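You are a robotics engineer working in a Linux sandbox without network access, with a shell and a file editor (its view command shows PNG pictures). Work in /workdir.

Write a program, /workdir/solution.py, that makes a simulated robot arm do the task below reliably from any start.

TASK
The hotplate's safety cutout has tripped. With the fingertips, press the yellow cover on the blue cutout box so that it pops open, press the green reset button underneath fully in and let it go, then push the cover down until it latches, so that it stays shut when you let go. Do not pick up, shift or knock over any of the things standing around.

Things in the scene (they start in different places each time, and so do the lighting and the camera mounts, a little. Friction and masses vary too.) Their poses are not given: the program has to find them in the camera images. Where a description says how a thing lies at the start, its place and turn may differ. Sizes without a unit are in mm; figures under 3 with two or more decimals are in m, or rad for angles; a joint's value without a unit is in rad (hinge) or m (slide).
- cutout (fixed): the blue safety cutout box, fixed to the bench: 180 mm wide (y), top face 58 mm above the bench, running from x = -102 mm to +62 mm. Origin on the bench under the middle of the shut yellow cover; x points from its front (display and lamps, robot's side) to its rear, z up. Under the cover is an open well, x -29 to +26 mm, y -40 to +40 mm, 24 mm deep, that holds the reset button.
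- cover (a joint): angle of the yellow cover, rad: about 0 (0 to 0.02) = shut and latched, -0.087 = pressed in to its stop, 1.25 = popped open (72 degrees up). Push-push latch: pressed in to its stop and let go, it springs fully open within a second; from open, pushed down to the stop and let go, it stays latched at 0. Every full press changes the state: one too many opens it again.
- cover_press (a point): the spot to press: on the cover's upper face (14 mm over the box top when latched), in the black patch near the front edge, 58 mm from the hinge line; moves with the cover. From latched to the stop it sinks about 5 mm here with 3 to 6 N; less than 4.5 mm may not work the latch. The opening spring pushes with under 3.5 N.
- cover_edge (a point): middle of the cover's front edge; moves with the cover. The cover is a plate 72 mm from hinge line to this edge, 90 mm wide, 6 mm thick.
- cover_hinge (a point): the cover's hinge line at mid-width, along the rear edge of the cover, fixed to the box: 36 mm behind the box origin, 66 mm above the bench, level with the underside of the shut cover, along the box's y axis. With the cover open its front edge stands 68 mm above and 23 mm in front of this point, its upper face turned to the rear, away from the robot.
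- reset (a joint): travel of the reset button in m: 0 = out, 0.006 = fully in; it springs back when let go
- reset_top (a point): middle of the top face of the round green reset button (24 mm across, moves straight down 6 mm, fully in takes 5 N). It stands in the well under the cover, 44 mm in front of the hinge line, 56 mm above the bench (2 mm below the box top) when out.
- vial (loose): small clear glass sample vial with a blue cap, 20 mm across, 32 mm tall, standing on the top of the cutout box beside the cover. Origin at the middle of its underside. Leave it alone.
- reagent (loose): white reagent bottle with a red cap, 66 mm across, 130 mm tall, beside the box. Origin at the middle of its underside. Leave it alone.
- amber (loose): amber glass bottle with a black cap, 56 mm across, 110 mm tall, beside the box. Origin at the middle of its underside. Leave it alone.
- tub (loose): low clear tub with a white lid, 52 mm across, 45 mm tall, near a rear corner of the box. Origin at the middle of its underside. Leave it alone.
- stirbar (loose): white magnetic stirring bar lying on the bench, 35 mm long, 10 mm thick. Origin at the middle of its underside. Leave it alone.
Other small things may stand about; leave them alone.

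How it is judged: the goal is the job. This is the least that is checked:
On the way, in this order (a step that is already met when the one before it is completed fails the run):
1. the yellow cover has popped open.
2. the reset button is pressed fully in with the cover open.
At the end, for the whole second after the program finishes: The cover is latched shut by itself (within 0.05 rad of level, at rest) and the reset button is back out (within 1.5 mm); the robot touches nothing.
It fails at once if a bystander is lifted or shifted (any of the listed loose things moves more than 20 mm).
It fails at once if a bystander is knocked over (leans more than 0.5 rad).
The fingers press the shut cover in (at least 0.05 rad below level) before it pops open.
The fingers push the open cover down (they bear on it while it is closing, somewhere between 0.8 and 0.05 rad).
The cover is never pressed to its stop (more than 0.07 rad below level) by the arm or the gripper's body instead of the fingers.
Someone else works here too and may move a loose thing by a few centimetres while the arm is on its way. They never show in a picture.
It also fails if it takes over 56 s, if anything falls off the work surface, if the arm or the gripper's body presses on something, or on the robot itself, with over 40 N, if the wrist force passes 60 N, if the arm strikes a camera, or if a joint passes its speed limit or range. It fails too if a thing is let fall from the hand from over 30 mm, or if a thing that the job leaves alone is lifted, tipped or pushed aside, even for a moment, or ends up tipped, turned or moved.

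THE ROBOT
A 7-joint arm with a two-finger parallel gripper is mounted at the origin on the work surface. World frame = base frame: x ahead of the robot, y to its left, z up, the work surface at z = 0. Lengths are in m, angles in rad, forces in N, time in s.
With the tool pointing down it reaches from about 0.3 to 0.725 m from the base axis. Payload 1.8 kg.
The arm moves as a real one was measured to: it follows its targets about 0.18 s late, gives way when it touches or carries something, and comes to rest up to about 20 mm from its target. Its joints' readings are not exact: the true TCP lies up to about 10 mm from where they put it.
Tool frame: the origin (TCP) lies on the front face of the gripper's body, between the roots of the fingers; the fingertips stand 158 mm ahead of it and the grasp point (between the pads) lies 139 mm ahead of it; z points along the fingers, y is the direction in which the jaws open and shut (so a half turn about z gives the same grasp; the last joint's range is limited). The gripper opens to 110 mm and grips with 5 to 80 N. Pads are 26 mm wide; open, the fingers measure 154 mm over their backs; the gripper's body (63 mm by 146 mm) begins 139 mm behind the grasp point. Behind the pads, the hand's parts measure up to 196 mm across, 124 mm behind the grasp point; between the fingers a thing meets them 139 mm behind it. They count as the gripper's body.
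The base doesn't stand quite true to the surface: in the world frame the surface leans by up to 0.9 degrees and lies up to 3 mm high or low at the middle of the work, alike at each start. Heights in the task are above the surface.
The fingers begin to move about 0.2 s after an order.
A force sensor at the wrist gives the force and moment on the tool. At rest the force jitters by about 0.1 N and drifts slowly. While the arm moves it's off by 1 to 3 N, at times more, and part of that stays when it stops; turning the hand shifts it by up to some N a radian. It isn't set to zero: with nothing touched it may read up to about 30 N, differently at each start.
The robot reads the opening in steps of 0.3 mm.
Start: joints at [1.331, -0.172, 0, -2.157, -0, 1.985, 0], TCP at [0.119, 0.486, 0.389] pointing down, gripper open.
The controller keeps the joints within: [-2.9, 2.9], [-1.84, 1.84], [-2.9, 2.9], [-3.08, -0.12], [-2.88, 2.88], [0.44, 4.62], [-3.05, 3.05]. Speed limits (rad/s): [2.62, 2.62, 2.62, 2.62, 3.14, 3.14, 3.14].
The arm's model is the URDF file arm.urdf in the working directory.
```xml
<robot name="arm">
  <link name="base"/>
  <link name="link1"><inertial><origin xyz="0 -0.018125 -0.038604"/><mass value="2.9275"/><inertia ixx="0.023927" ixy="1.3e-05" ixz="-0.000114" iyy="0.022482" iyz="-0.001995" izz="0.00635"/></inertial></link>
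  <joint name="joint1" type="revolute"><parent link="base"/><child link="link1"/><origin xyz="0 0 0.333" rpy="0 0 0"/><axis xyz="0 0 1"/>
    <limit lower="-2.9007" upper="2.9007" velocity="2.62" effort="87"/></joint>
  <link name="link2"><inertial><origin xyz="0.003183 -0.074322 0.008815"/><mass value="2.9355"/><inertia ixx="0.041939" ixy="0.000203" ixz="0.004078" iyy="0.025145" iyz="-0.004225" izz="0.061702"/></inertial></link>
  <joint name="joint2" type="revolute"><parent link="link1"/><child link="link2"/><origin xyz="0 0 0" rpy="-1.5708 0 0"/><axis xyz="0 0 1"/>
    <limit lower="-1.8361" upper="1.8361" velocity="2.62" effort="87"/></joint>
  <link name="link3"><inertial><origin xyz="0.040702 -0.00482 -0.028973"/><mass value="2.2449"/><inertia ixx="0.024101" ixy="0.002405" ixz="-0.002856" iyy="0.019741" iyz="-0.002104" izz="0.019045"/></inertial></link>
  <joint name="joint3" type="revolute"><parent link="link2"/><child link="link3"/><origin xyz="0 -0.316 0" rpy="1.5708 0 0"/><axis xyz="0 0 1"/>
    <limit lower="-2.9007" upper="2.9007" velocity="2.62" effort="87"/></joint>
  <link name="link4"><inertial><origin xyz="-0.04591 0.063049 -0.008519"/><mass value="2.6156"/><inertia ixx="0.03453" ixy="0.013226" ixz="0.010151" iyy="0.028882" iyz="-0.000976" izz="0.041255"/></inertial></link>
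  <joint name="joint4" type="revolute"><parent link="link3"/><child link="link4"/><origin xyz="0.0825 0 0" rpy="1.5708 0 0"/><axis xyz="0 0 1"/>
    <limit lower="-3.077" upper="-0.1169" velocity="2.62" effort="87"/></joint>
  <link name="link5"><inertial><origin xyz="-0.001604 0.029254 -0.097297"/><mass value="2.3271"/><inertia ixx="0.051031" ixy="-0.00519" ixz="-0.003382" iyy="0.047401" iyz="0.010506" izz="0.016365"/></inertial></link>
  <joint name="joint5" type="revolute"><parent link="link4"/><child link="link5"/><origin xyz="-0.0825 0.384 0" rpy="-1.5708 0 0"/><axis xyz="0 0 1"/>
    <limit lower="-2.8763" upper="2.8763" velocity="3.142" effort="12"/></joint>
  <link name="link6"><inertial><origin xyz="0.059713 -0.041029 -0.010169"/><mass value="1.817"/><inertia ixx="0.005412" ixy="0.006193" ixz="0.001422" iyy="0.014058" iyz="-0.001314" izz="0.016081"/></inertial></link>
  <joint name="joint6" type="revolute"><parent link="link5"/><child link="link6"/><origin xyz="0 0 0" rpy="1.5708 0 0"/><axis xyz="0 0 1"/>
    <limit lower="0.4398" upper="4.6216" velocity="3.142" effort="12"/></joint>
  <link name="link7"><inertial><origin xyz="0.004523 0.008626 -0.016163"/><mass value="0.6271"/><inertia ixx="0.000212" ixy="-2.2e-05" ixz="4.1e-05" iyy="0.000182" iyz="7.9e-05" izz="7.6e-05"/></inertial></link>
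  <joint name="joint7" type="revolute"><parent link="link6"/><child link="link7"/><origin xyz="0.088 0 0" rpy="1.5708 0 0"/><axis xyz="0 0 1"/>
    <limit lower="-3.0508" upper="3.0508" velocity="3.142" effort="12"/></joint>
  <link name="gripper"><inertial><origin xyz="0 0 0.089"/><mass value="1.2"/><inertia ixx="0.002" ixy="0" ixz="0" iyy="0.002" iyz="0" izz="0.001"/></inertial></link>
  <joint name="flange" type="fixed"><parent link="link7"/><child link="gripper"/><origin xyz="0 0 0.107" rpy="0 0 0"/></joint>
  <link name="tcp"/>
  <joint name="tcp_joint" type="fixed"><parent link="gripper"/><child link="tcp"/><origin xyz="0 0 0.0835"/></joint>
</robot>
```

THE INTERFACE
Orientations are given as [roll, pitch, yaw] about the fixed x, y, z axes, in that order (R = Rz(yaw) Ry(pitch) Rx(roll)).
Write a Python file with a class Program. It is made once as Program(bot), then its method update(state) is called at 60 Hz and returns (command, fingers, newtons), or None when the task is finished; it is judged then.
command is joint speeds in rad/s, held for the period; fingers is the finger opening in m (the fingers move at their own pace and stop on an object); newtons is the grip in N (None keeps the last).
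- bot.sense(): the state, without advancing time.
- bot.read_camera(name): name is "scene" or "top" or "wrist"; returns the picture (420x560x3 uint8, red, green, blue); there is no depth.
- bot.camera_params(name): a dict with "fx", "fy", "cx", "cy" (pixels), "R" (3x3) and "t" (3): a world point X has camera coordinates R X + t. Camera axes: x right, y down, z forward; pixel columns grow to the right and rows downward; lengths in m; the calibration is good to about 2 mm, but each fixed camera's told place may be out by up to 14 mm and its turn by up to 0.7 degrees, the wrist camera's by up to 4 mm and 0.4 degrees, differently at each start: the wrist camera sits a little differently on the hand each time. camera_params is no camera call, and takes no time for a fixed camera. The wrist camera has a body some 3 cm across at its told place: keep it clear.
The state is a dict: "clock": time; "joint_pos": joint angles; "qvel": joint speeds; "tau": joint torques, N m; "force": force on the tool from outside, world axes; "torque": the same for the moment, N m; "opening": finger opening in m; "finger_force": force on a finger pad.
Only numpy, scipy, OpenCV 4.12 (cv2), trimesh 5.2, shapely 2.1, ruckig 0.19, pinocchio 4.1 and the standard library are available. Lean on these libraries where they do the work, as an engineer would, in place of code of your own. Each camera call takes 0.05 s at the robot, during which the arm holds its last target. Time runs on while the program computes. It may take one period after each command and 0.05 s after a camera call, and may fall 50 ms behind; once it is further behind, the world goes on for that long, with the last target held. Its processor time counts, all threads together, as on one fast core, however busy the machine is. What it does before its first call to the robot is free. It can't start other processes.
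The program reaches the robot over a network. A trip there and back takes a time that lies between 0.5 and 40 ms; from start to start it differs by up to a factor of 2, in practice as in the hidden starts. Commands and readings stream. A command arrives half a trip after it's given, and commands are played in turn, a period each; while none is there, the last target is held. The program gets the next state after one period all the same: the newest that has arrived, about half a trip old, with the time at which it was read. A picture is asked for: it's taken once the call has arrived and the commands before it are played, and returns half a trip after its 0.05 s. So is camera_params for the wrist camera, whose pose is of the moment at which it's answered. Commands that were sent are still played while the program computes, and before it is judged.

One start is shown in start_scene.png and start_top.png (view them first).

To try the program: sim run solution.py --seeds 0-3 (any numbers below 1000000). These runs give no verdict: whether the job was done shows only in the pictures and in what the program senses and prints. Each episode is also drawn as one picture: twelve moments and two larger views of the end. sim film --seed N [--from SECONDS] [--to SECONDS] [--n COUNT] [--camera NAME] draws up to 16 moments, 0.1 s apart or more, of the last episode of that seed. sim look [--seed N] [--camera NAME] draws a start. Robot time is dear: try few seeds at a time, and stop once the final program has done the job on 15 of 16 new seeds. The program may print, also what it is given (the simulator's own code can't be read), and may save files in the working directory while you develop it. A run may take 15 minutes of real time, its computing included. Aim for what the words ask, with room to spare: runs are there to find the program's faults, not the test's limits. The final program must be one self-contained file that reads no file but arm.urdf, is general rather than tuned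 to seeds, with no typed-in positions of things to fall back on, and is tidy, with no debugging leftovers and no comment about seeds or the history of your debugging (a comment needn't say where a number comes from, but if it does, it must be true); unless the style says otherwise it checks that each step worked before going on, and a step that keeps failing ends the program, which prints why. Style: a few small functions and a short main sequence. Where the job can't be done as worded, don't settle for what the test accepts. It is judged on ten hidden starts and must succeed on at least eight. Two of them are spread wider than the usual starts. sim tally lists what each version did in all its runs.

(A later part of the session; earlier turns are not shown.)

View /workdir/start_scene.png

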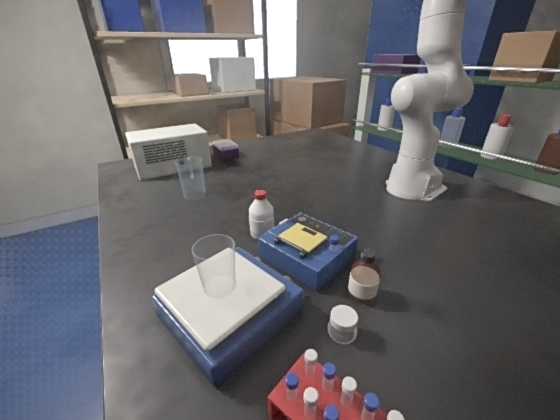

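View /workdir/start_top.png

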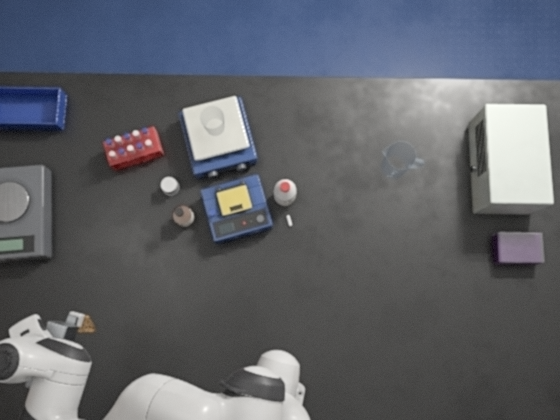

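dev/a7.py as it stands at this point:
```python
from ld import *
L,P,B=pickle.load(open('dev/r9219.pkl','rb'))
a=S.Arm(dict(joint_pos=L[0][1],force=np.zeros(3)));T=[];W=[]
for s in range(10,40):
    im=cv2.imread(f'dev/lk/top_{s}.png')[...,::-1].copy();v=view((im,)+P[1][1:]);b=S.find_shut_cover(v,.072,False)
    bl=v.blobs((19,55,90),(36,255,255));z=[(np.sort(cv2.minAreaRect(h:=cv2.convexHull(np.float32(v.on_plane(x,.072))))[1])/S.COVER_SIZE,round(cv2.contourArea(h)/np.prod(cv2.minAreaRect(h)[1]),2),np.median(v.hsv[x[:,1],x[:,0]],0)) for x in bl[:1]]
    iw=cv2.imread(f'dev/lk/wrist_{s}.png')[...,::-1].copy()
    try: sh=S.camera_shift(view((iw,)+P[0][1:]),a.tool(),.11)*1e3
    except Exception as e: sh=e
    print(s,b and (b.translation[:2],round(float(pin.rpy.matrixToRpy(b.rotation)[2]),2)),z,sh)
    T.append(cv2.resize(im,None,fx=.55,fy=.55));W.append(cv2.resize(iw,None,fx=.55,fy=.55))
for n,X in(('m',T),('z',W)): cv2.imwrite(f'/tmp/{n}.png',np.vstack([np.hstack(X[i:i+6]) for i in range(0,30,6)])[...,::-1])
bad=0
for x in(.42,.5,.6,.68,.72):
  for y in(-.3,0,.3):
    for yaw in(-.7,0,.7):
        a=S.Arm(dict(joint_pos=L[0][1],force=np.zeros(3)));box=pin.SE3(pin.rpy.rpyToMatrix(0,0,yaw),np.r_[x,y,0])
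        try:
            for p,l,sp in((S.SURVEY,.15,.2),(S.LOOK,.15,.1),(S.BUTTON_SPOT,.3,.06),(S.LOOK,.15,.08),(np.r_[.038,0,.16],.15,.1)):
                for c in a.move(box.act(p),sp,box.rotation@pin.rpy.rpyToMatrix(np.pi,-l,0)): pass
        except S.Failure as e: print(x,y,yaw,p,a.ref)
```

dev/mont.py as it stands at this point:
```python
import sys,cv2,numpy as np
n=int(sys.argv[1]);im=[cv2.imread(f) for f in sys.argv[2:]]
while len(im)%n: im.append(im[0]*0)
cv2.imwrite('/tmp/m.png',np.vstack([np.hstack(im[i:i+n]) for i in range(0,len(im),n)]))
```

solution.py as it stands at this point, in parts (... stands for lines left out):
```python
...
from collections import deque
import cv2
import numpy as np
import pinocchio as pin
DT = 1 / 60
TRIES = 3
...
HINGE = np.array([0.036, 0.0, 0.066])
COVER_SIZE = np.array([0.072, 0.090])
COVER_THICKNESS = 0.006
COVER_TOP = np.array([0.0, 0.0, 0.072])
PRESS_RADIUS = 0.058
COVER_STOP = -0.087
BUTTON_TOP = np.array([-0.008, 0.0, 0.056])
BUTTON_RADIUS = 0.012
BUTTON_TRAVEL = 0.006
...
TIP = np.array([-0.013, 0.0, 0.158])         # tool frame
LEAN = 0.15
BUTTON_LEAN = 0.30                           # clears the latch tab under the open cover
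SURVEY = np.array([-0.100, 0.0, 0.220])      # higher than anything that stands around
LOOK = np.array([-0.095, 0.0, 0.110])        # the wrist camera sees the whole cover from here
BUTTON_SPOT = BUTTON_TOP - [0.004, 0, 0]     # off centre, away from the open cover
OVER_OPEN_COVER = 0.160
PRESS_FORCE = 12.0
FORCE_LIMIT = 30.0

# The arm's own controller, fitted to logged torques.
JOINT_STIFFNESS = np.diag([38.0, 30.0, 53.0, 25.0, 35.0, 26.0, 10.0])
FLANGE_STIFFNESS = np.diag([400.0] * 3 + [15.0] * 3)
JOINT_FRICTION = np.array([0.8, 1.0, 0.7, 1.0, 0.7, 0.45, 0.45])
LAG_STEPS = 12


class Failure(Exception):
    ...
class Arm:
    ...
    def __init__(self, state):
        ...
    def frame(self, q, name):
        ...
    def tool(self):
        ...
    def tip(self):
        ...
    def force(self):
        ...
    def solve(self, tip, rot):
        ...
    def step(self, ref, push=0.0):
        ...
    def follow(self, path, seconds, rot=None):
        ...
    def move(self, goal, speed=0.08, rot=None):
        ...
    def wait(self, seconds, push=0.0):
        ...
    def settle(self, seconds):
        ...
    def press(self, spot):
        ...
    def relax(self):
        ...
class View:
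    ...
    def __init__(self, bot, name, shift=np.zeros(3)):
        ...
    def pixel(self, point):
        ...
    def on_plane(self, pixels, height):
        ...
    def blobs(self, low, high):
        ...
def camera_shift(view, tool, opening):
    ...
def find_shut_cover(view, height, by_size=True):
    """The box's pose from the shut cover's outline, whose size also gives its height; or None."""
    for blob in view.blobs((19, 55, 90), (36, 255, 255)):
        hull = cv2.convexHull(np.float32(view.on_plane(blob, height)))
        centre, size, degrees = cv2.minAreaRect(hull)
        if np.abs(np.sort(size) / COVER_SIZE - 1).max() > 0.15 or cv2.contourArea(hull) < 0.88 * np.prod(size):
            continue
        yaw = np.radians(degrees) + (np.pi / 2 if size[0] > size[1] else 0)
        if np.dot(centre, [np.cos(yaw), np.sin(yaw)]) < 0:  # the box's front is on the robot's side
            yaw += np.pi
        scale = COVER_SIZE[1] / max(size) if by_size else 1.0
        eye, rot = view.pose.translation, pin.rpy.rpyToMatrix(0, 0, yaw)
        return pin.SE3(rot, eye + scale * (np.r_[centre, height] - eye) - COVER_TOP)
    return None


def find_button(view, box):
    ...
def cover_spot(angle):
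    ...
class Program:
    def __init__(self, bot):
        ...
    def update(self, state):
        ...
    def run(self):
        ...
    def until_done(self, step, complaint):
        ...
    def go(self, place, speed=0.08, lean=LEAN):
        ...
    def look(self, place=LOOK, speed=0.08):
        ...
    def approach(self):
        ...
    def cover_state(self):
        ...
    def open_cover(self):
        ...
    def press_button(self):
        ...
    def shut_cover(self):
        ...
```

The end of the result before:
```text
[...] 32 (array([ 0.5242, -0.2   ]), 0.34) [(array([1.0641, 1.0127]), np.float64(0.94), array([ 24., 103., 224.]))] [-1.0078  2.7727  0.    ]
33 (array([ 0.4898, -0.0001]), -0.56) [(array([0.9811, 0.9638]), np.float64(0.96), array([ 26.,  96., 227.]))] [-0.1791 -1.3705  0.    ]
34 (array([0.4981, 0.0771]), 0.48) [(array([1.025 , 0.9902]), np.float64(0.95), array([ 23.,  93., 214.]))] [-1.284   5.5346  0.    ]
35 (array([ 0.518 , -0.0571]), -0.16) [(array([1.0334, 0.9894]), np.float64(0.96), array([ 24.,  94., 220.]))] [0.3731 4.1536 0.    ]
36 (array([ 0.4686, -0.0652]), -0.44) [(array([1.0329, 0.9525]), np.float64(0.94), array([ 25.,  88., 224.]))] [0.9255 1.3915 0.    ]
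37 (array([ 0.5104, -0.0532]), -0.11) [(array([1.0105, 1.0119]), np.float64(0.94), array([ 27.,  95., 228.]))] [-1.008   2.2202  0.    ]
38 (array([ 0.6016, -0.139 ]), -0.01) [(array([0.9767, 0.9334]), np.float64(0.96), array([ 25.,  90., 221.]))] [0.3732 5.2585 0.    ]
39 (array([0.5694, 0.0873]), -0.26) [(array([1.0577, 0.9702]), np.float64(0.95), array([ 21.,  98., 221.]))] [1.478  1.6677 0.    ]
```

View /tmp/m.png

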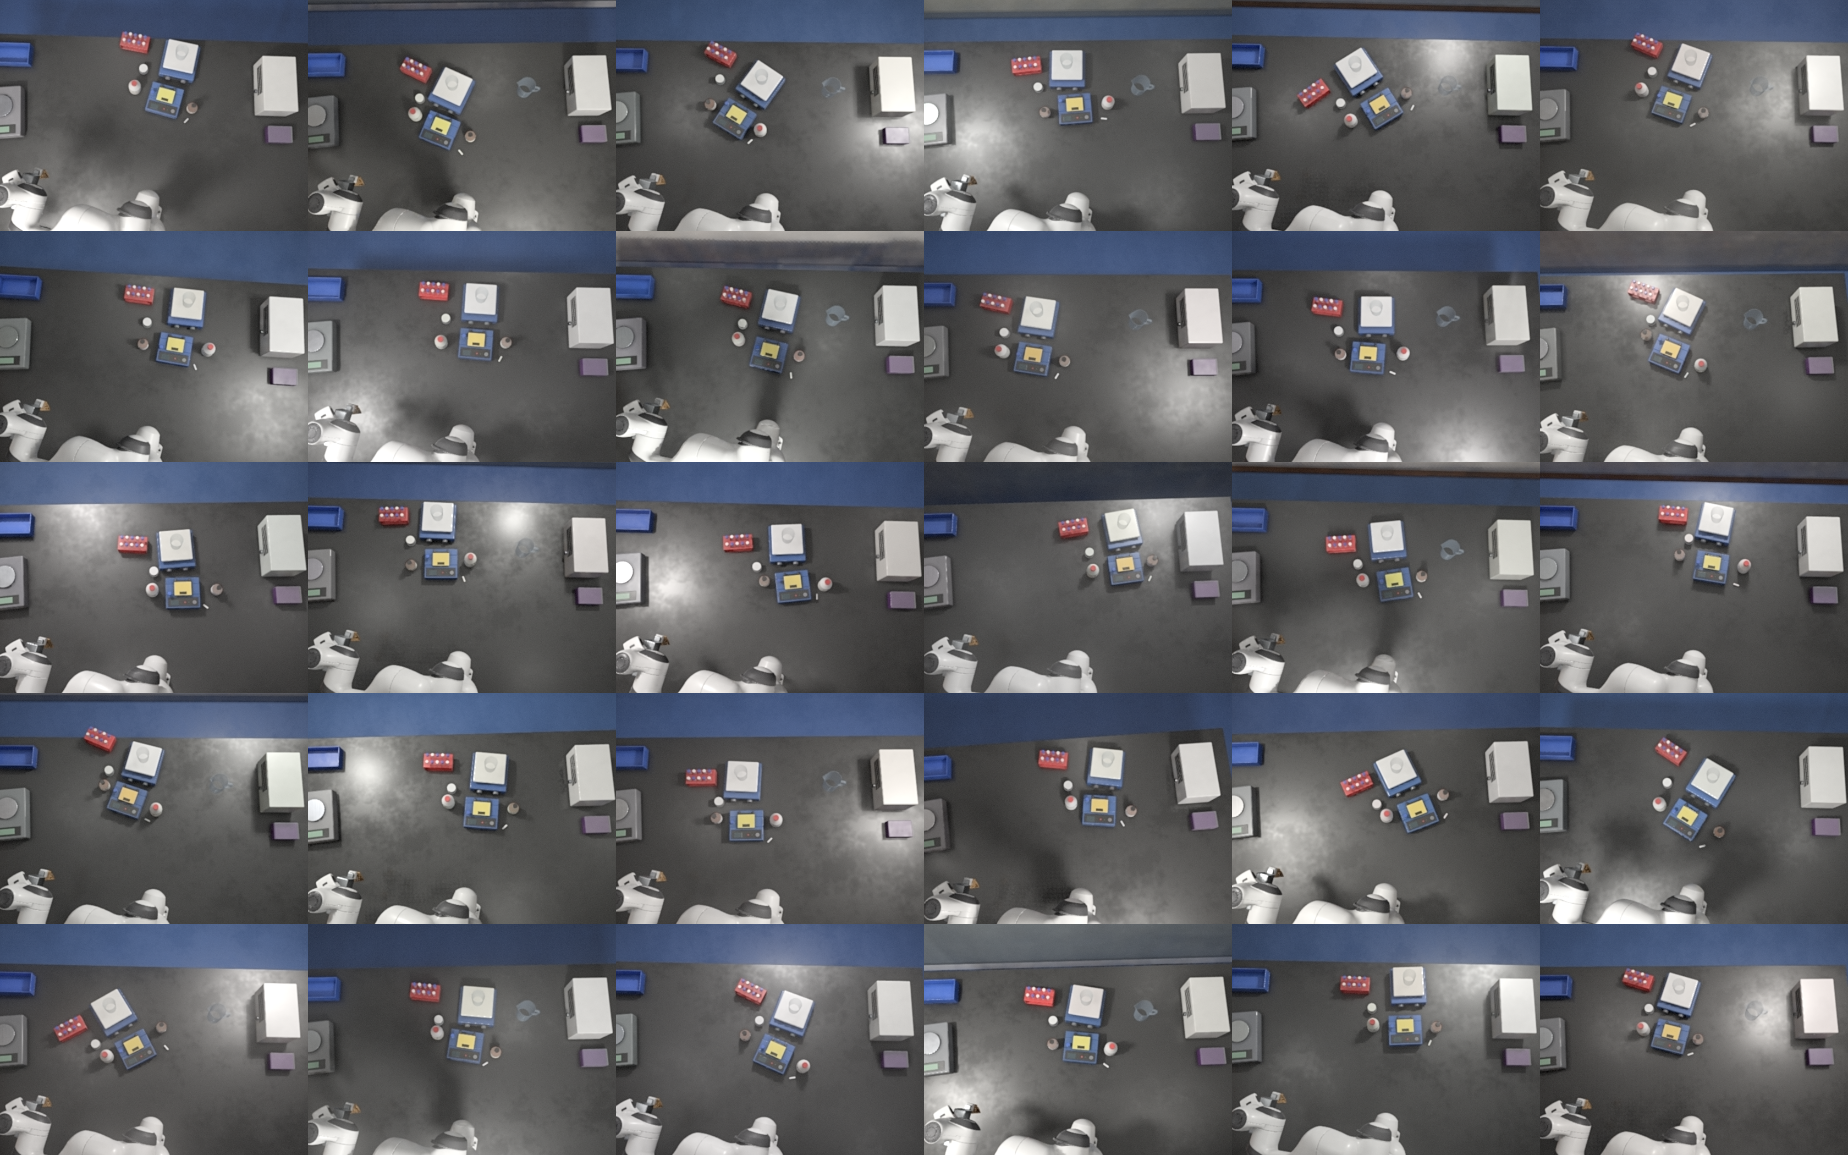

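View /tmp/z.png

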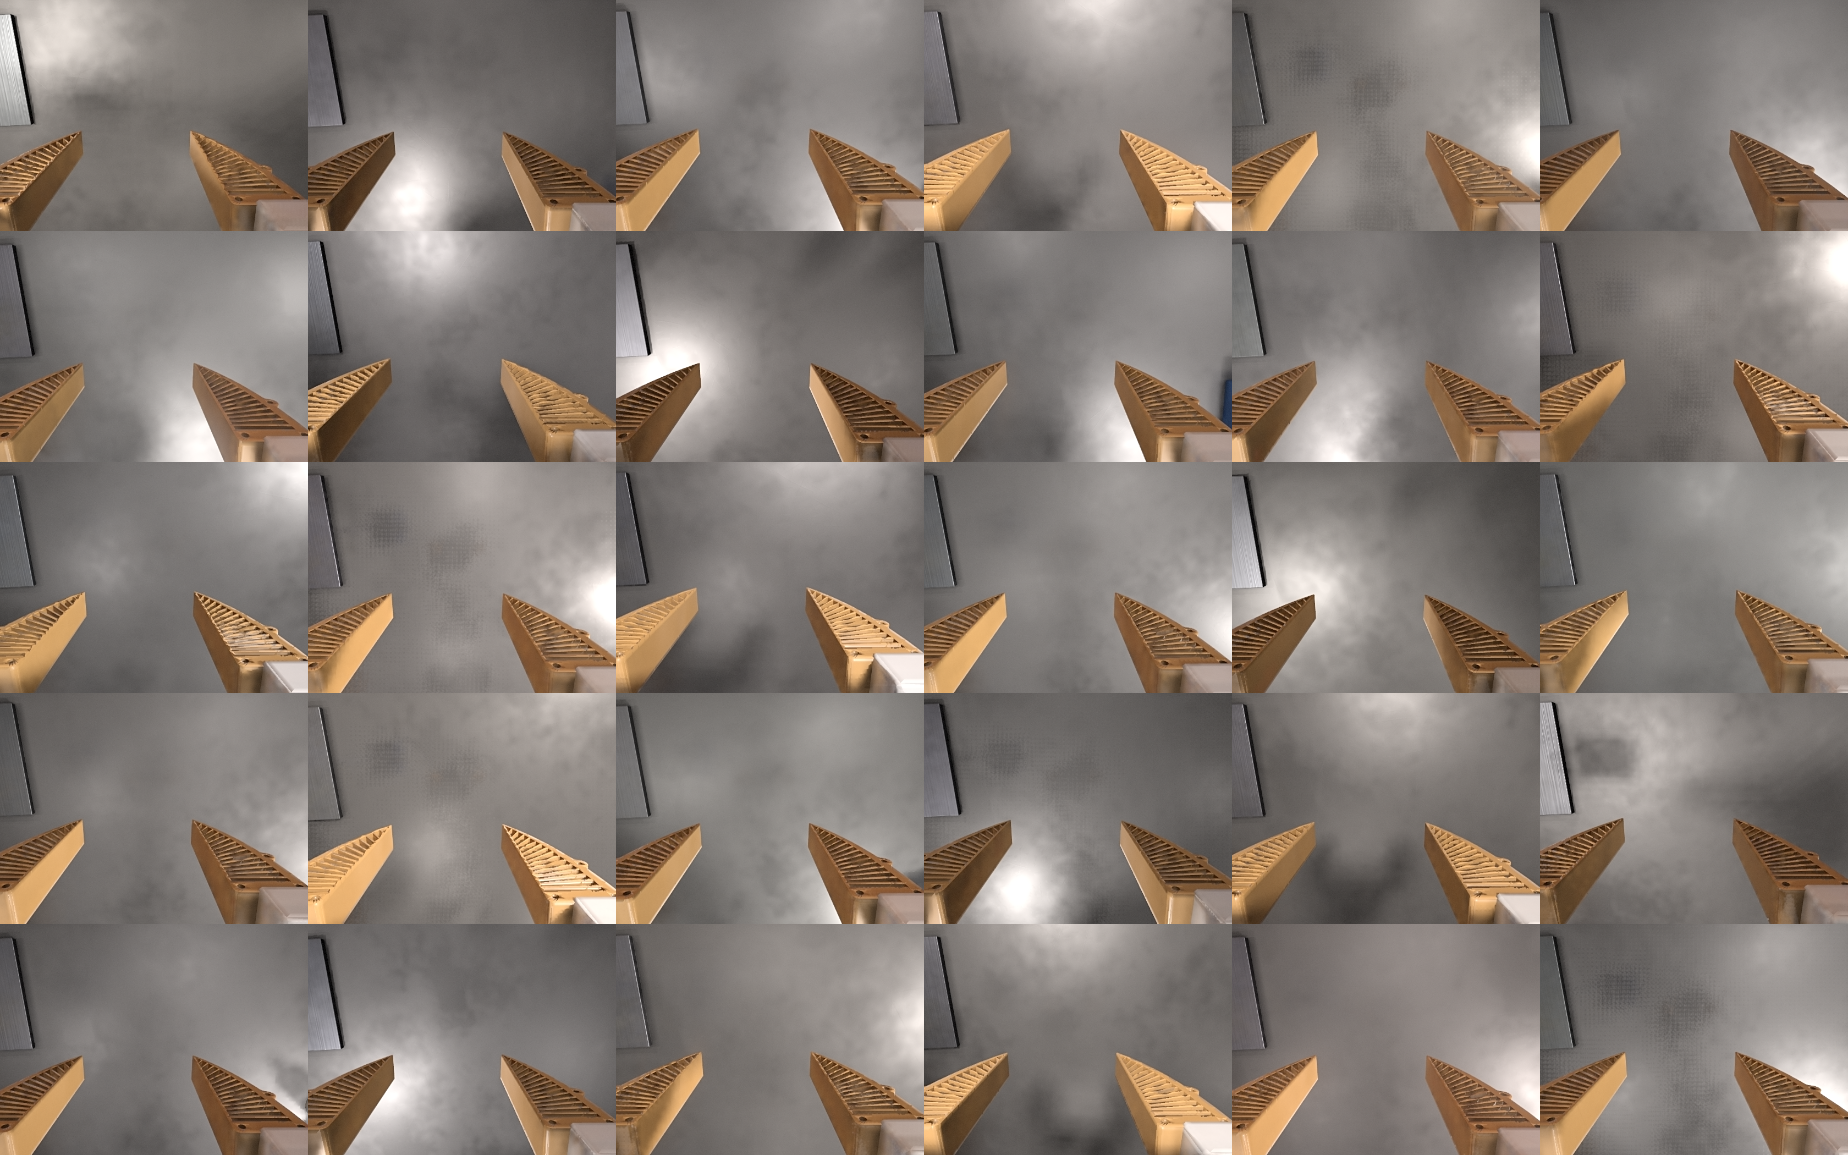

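```bash
cd /workdir; sed -i 's/(19, 55, 90), (36, 255, 255)/(14, 55, 90), (38, 255, 255)/' solution.py; python dev/a7.py | grep -c "array(\[.*\]), -\?[0-9]"; cat solution.py dev/wrap.txt > dev/dbg.py; for s in 12 19 25; do sim run dev/dbg.py --seeds $s; done
```

```text
30
seed 12: ran (35.78 s, 0.08 s of it while the program computed)
  peaks (forces smoothed over 0.04 s; joint_speed as a share of its limit): {'wrist_N': 13.26, 'joint_speed': 0.22}
  printed:
    cover (array([529.3, 159. ,   0. ]), -0.561)
    cover (array([533.6, 143. ,   7.6]), -0.532)
    cover (array([532.3, 144.6,   6.2]), -0.534)
    press t=11.7 [-24.8  -1.6  62.7]
    button [-8.1 -0.8 56. ]
    press t=20.6 [-13.5  -0.4  48.7]
    button [-7.8  0.3 56. ]
    press t=32.2 [-23.4  -0.3  67. ]
    button None
    cover (array([532.1, 144.8,   6.1]), -0.534)
    Done: the cutout is reset and its cover is latched.
    id 9787 shift [-0.7  2.8  0. ]
seed 12 drawn, picture: /workdir/pics/film_5_12.png
1 run
seed 19: ran (35.41 s, 0.06 s of it while the program computed)
  peaks (forces smoothed over 0.04 s; joint_speed as a share of its limit): {'wrist_N': 13.3, 'joint_speed': 0.21}
  printed:
    cover (array([497.2, 221.9,   0. ]), -0.144)
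    cover (array([496.2, 201.5,   2.4]), -0.144)
    cover (array([493.5, 203.7,   4.3]), -0.145)
    press t=11.3 [-23.3   0.8  65. ]
    button [-8.8 -0.3 56. ]
    press t=20.2 [-13.4  -0.1  48.4]
    button [-7.8 -0.1 56. ]
    press t=31.9 [-23.3   0.1  66.8]
    button None
    cover (array([493.2, 203.9,   3.7]), -0.138)
    Done: the cutout is reset and its cover is latched.
    id 4714 shift [-2.1  3.1  0. ]
seed 19 drawn, picture: /workdir/pics/film_6_19.png
1 run
seed 25: ran (38.24 s, 0.12 s of it while the program computed)
  peaks (forces smoothed over 0.04 s; joint_speed as a share of its limit): {'wrist_N': 13.5, 'joint_speed': 0.39}
  printed:
    cover (array([ 552.8, -290. ,    0. ]), 0.099)
    cover (array([ 568.9, -298. ,    0.3]), 0.112)
    cover (array([ 569.1, -296.9,    1.8]), 0.121)
    press t=13.9 [-23.5  -0.5  66. ]
    button [-8.1 -0.3 56. ]
    press t=22.9 [-13.1   0.4  48.6]
    button [-8.  0. 56.]
    press t=34.6 [-23.    0.1  66.9]
    button None
    cover (array([ 569.2, -296.9,    1.7]), 0.122)
    Done: the cutout is reset and its cover is latched.
    id 7121 shift [-2.7  4.4  0. ]
seed 25 drawn, picture: /workdir/pics/film_7_25.png
1 run
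```

```bash
cd /workdir; python - <<'E'
s=open('solution.py').read()
a='''    """The box's pose from the shut cover's outline, whose size also gives its height; or None."""'''
assert a in s
s=s.replace(a,'''    """The box's pose from the shut cover's outline, or None. by_size corrects the assumed height."""''')
s=s.replace("# The arm's own controller, fitted to logged torques.","# A rough model of the arm's own controller and joints.")
open('solution.py','w').write(s)
E
sed -n 1,150p solution.py; sim run solution.py --seeds 100-103
```

```text
"""Reset the hotplate's cutout: pop the cover open, press the button, latch the cover again.

The fingers stay shut and lean a little towards the robot, so that one corner of their blade-like
tip does all the touching. That corner is the "tip" below. Places on the box are in the box's frame.
"""
from collections import deque

import cv2
import numpy as np
import pinocchio as pin

DT = 1 / 60
TRIES = 3

# The box.
HINGE = np.array([0.036, 0.0, 0.066])
COVER_SIZE = np.array([0.072, 0.090])
COVER_THICKNESS = 0.006
COVER_TOP = np.array([0.0, 0.0, 0.072])
PRESS_RADIUS = 0.058
COVER_STOP = -0.087
BUTTON_TOP = np.array([-0.008, 0.0, 0.056])
BUTTON_RADIUS = 0.012
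BUTTON_TRAVEL = 0.006

# The hand, and where its tip goes.
TIP = np.array([-0.013, 0.0, 0.158])         # tool frame
LEAN = 0.15
BUTTON_LEAN = 0.30                           # clears the latch tab under the open cover
SURVEY = np.array([-0.100, 0.0, 0.220])      # higher than anything that stands around
LOOK = np.array([-0.095, 0.0, 0.110])        # the wrist camera sees the whole cover from here
BUTTON_SPOT = BUTTON_TOP - [0.004, 0, 0]     # off centre, away from the open cover
OVER_OPEN_COVER = 0.160
PRESS_FORCE = 12.0
FORCE_LIMIT = 30.0

# A rough model of the arm's own controller and joints.
JOINT_STIFFNESS = np.diag([38.0, 30.0, 53.0, 25.0, 35.0, 26.0, 10.0])
FLANGE_STIFFNESS = np.diag([400.0] * 3 + [15.0] * 3)
JOINT_FRICTION = np.array([0.8, 1.0, 0.7, 1.0, 0.7, 0.45, 0.45])
LAG_STEPS = 12


class Failure(Exception):
    """A step did not work; the message says why."""


class Arm:
    """Moves the tip. The moves are generators that yield one joint-speed command per period."""

    def __init__(self, state):
        self.model = pin.buildModelFromUrdf("arm.urdf")
        self.data = self.model.createData()
        self.state = state
        self.ref = np.array(state["joint_pos"])      # where the joints should be
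        self.target = self.ref.copy()                # what the controller has been told
        self.past_refs = deque([self.ref] * LAG_STEPS, LAG_STEPS)
        self.friction = np.zeros(7)
        self.trim = np.zeros(7)
        self.forces = deque([state["force"]], 4)
        self.force_zero = self.force()

    def frame(self, q, name):
        """Pose and Jacobian of a frame of the arm's model."""
        index = self.model.getFrameId(name)
        jac = pin.computeFrameJacobian(self.model, self.data, q, index, pin.LOCAL_WORLD_ALIGNED)
        return pin.updateFramePlacement(self.model, self.data, index).copy(), jac.copy()

    def tool(self):
        return self.frame(np.array(self.state["joint_pos"]), "tcp")[0]

    def tip(self):
        return self.tool().act(TIP)

    def force(self):
        return np.mean(self.forces, axis=0)

    def solve(self, tip, rot):
        """Joint angles near the present ones for a tip place and tool turn; joint 3 stays put."""
        q, free = self.ref.copy(), [0, 1, 3, 4, 5, 6]
        for _ in range(2):
            pose, jac = self.frame(q, "tcp")
            error = np.r_[tip - rot @ TIP - pose.translation, pin.log3(rot @ pose.rotation.T)]
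            q[free] += np.linalg.solve(jac[:, free], error)
        inside = (q > self.model.lowerPositionLimit + 0.05) & (q < self.model.upperPositionLimit - 0.05)
        if not inside.all() or np.abs(q - self.ref).max() > 2.0 * DT:
            raise Failure("the box is out of the arm's reach")
        return q

    def step(self, ref, push=0.0):
        """One period towards the joint angles ref, while pushing down with `push` newtons.

        The arm is soft and its joints stick, so its target is offset by what it takes to make up
        for the friction and for any lasting error.
        """
        self.forces.append(self.state["force"])
        if np.linalg.norm(self.force() - self.force_zero) > FORCE_LIMIT:
            raise Failure("the hand ran into something")
        jac = self.frame(ref, "gripper")[1]
        stiffness = JOINT_STIFFNESS + jac.T @ FLANGE_STIFFNESS @ jac
        error = self.past_refs[0] - self.state["joint_pos"]
        heading = np.clip((10 * (ref - self.ref) + error) / 0.003, -1, 1)
        self.friction += 0.25 * (JOINT_FRICTION * heading - self.friction)
        if not push:
            self.trim += 1.5 * DT * stiffness @ np.clip(error, -0.004, 0.004)
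        pose, jac = self.frame(ref, "tcp")
        down = np.array([0.0, 0.0, -push])
        torque = self.friction + self.trim + jac.T @ np.r_[down, np.cross(pose.rotation @ TIP, down)]
        speed = np.clip((ref + np.linalg.solve(stiffness, torque) - self.target) / DT, -2.0, 2.0)
        self.target += speed * DT
        self.ref = ref
        self.past_refs.append(ref)
        return speed

    def follow(self, path, seconds, rot=None):
        """Take the tip along path(0..1), starting and stopping gently, and turn the tool to rot."""
        start = self.frame(self.ref, "tcp")[0].rotation.copy()
        turn = np.zeros(3) if rot is None else pin.log3(rot @ start.T)
        for u in np.linspace(0, 1, int(seconds / DT)):
            s = (1 - np.cos(np.pi * u)) / 2
            yield self.step(self.solve(path(s), pin.exp3(s * turn) @ start))

    def move(self, goal, speed=0.08, rot=None):
        """Take the tip to goal in a straight line."""
        start = self.frame(self.ref, "tcp")[0].act(TIP)
        seconds = 0.4 + np.linalg.norm(goal - start) / speed
        yield from self.follow(lambda s: start + s * (goal - start), seconds, rot)

    def wait(self, seconds, push=0.0):
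        for _ in range(int(seconds / DT)):
            yield self.step(self.ref, push)

    def settle(self, seconds):
        """Come to rest, touching nothing, and zero the force sensor."""
        yield from self.wait(seconds)
        self.force_zero = self.force()

    def press(self, spot):
        """Bear down on spot with PRESS_FORCE, ease off and lift. Returns where the tip got to."""
        start = self.frame(self.ref, "tcp")[0]
        above, push = start.act(TIP), 0.0
        yield from self.move(spot, 0.03)
        while self.force()[2] - self.force_zero[2] < PRESS_FORCE:
            push += 10.0 * DT
            if push > 2 * PRESS_FORCE:
                raise Failure("the fingertips found nothing to press")
            under = np.r_[spot[:2], min(spot[2], self.tip()[2])]
            if under[2] < spot[2] - 0.025:
                raise Failure("the fingertips missed what they were to press")
            yield self.step(self.solve(under, start.rotation), push)
seed 100: ran (36.79 s, 0.12 s of it while the program computed)
  peaks (forces smoothed over 0.04 s; joint_speed as a share of its limit): {'wrist_N': 13.05, 'joint_speed': 0.26}
  printed:
    Done: the cutout is reset and its cover is latched.
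seed 101: ran (37.5 s, 0.14 s of it while the program computed)
  peaks (forces smoothed over 0.04 s; joint_speed as a share of its limit): {'wrist_N': 13.28, 'joint_speed': 0.31}
  printed:
    Done: the cutout is reset and its cover is latched.
seed 102: ran (36.8 s, 0.08 s of it while the program computed)
  peaks (forces smoothed over 0.04 s; joint_speed as a share of its limit): {'wrist_N': 13.77, 'joint_speed': 0.31}
  printed:
    Done: the cutout is reset and its cover is latched.
seed 103: ran (36.53 s, 0.08 s of it while the program computed)
  peaks (forces smoothed over 0.04 s; joint_speed as a share of its limit): {'wrist_N': 13.7, 'joint_speed': 0.27}
  printed:
    Done: the cutout is reset and its cover is latched.
seed 100 drawn, picture: /workdir/pics/film_11_100.png
seed 101 drawn, picture: /workdir/pics/film_11_101.png
seed 102 drawn, picture: /workdir/pics/film_11_102.png
seed 103 drawn, picture: /workdir/pics/film_11_103.png
4 run
```

```bash
cd /workdir; sim run solution.py --seeds 104-109
```

```bash
cd /workdir; sim film --seed 102 --from 16 --to 22 --n 6 --camera wrist; sim film --seed 102 --from 25.5 --to 33.5 --n 9 --camera wrist
```

```text
seed 104: ran (36.83 s, 0.13 s of it while the program computed)
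  peaks (forces smoothed over 0.04 s; joint_speed as a share of its limit): {'wrist_N': 13.25, 'joint_speed': 0.24}
  printed:
    Done: the cutout is reset and its cover is latched.
seed 105: ran (36.68 s, 0.12 s of it while the program computed)
  peaks (forces smoothed over 0.04 s; joint_speed as a share of its limit): {'wrist_N': 13.15, 'joint_speed': 0.24}
  printed:
    Done: the cutout is reset and its cover is latched.
seed 106: ran (37.27 s, 0.14 s of it while the program computed)
  peaks (forces smoothed over 0.04 s; joint_speed as a share of its limit): {'wrist_N': 13.87, 'joint_speed': 0.3}
  printed:
    Done: the cutout is reset and its cover is latched.
seed 107: ran (37.1 s, 0.14 s of it while the program computed)
  peaks (forces smoothed over 0.04 s; joint_speed as a share of its limit): {'wrist_N': 13.7, 'joint_speed': 0.29}
  printed:
    Done: the cutout is reset and its cover is latched.
seed 108: ran (36.06 s)
  peaks (forces smoothed over 0.04 s; joint_speed as a share of its limit): {'wrist_N': 13.84, 'joint_speed': 0.24}
  printed:
    Done: the cutout is reset and its cover is latched.
seed 109: ran (36.23 s, 0.05 s of it while the program computed)
  peaks (forces smoothed over 0.04 s; joint_speed as a share of its limit): {'wrist_N': 13.63, 'joint_speed': 0.3}
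  printed:
    Done: the cutout is reset and its cover is latched.
seed 104 drawn, picture: /workdir/pics/film_17_104.png
seed 105 drawn, picture: /workdir/pics/film_17_105.png
seed 106 drawn, picture: /workdir/pics/film_17_106.png
seed 107 drawn, picture: /workdir/pics/film_17_107.png
seed 108 drawn, picture: /workdir/pics/film_17_108.png
seed 109 drawn, picture: /workdir/pics/film_17_109.png
6 run
```

```text
picture: /workdir/pics/part_2_102.png
picture: /workdir/pics/part_3_102.png
```

View /workdir/pics/part_2_102.png

View /workdir/pics/part_3_102.png

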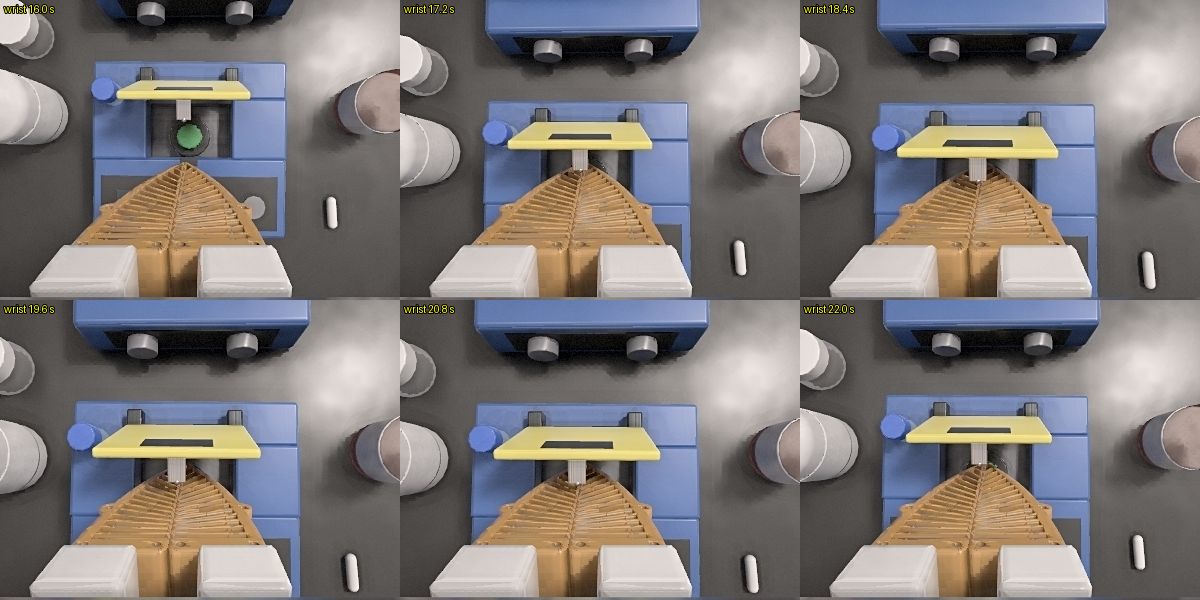

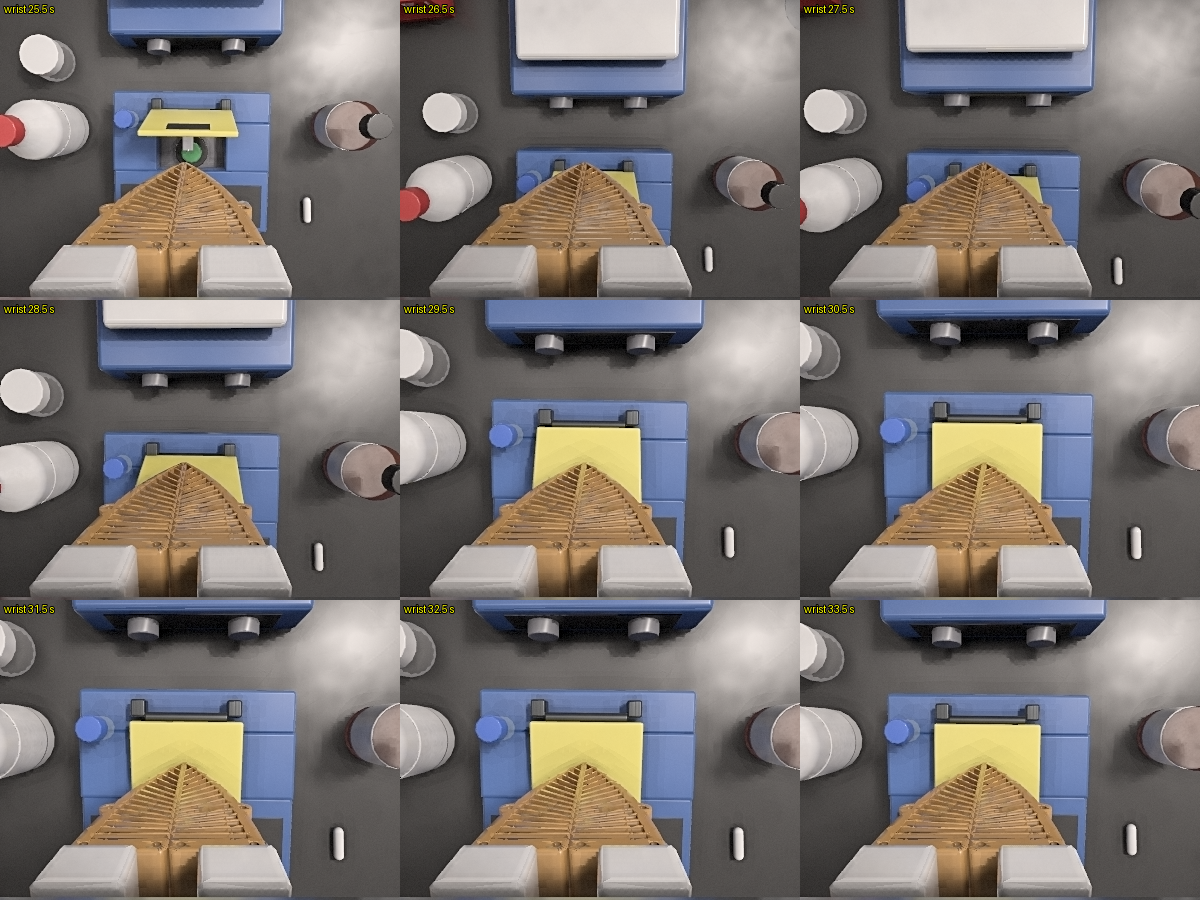

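```bash
cd /workdir; sim run solution.py --seeds 110-115; sim tally; python - <<'E'
import cv2,glob,numpy as np
T=[]
for s in range(100,116):
    im=cv2.imread(glob.glob(f'pics/film_*_{s}.png')[0])
    a=cv2.resize(im[675:,:600],(300,225));t=np.hstack([np.vstack([im[70:182,:300],im[520:633,900:]]),a]);cv2.putText(t,str(s),(305,18),0,.6,(0,255,255),2);T.append(t)
cv2.imwrite('/tmp/m.png',np.vstack([np.hstack(T[i:i+4]) for i in range(0,16,4)]))
E
```

View /tmp/m.png

```text
seed 110: ran (36.76 s, 0.07 s of it while the program computed)
  peaks (forces smoothed over 0.04 s; joint_speed as a share of its limit): {'wrist_N': 13.27, 'joint_speed': 0.25}
  printed:
    Done: the cutout is reset and its cover is latched.
seed 111: ran (37.83 s, 0.06 s of it while the program computed)
  peaks (forces smoothed over 0.04 s; joint_speed as a share of its limit): {'wrist_N': 13.31, 'joint_speed': 0.36}
  printed:
    Done: the cutout is reset and its cover is latched.
seed 112: ran (35.97 s, 0.07 s of it while the program computed)
  peaks (forces smoothed over 0.04 s; joint_speed as a share of its limit): {'wrist_N': 13.6, 'joint_speed': 0.24}
  printed:
    Done: the cutout is reset and its cover is latched.
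seed 113: ran (37.16 s, 0.05 s of it while the program computed)
  peaks (forces smoothed over 0.04 s; joint_speed as a share of its limit): {'wrist_N': 13.42, 'joint_speed': 0.32}
  printed:
    Done: the cutout is reset and its cover is latched.
seed 114: ran (36.46 s, 0.07 s of it while the program computed)
  peaks (forces smoothed over 0.04 s; joint_speed as a share of its limit): {'wrist_N': 13.48, 'joint_speed': 0.33}
  printed:
    Done: the cutout is reset and its cover is latched.
seed 115: ran (37.05 s, 0.07 s of it while the program computed)
  peaks (forces smoothed over 0.04 s; joint_speed as a share of its limit): {'wrist_N': 13.43, 'joint_speed': 0.3}
  printed:
    Done: the cutout is reset and its cover is latched.
seed 110 drawn, picture: /workdir/pics/film_23_110.png
seed 111 drawn, picture: /workdir/pics/film_23_111.png
seed 112 drawn, picture: /workdir/pics/film_23_112.png
seed 113 drawn, picture: /workdir/pics/film_23_113.png
seed 114 drawn, picture: /workdir/pics/film_23_114.png
seed 115 drawn, picture: /workdir/pics/film_23_115.png
6 run
version 1, dev/ex1.py: 1 runs, on seeds 1; peak wrist force 1 N, highest fall 0 mm, largest shift of a thing to be left alone 0 mm
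version 2, dev/dbg.py: 1 runs, on seeds 0; peak wrist force 14 N, highest fall 0 mm, largest shift of a thing to be left alone 0 mm
version 3, dev/dbg.py: 2 runs, on seeds 0-1; peak wrist force 13 N, highest fall 0 mm, largest shift of a thing to be left alone 0 mm
version 4, dev/dbg.py: 3 runs, on seeds 12,19,25; peak wrist force 14 N, highest fall 0 mm, largest shift of a thing to be left alone 0 mm
version 5, solution.py as it stands: 16 runs, on seeds 100-115; peak wrist force 14 N, highest fall 0 mm, largest shift of a thing to be left alone 0 mm
```

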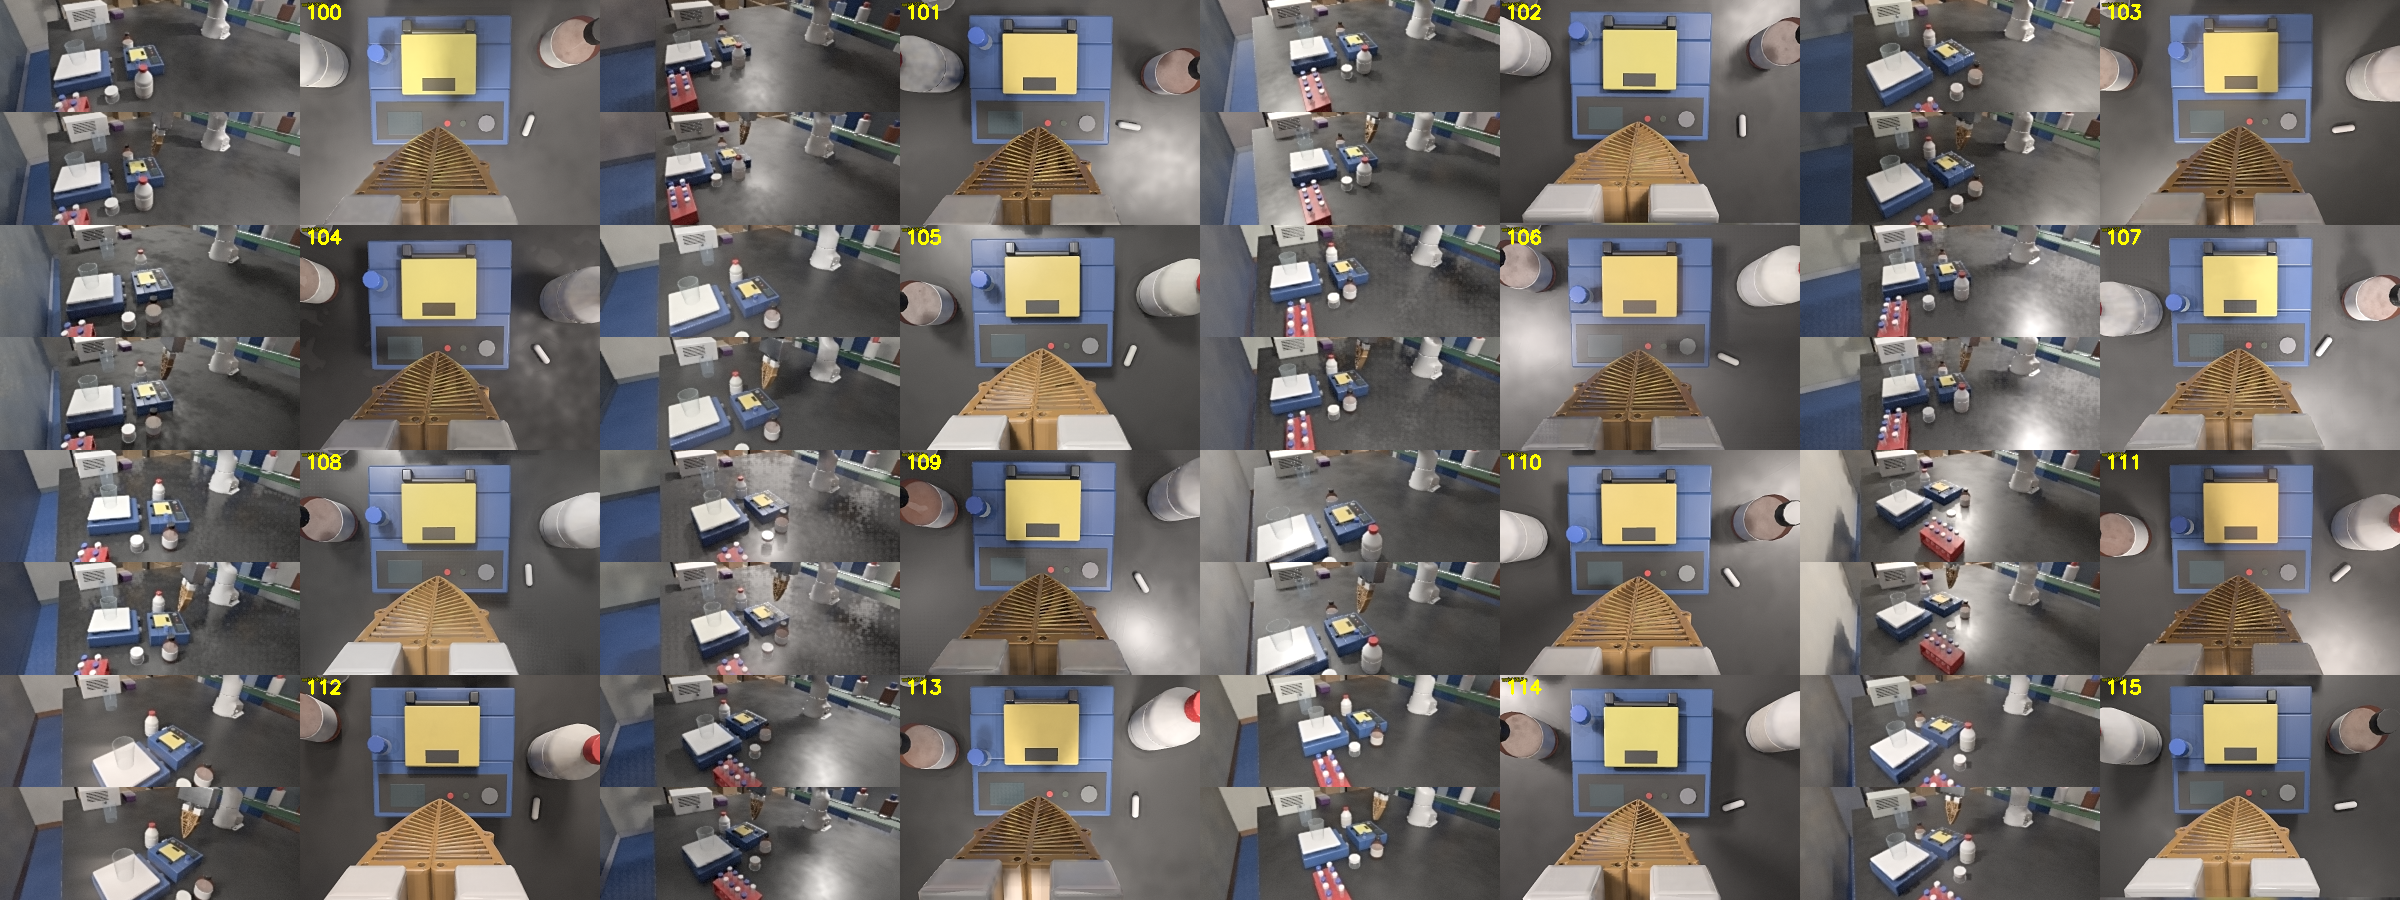

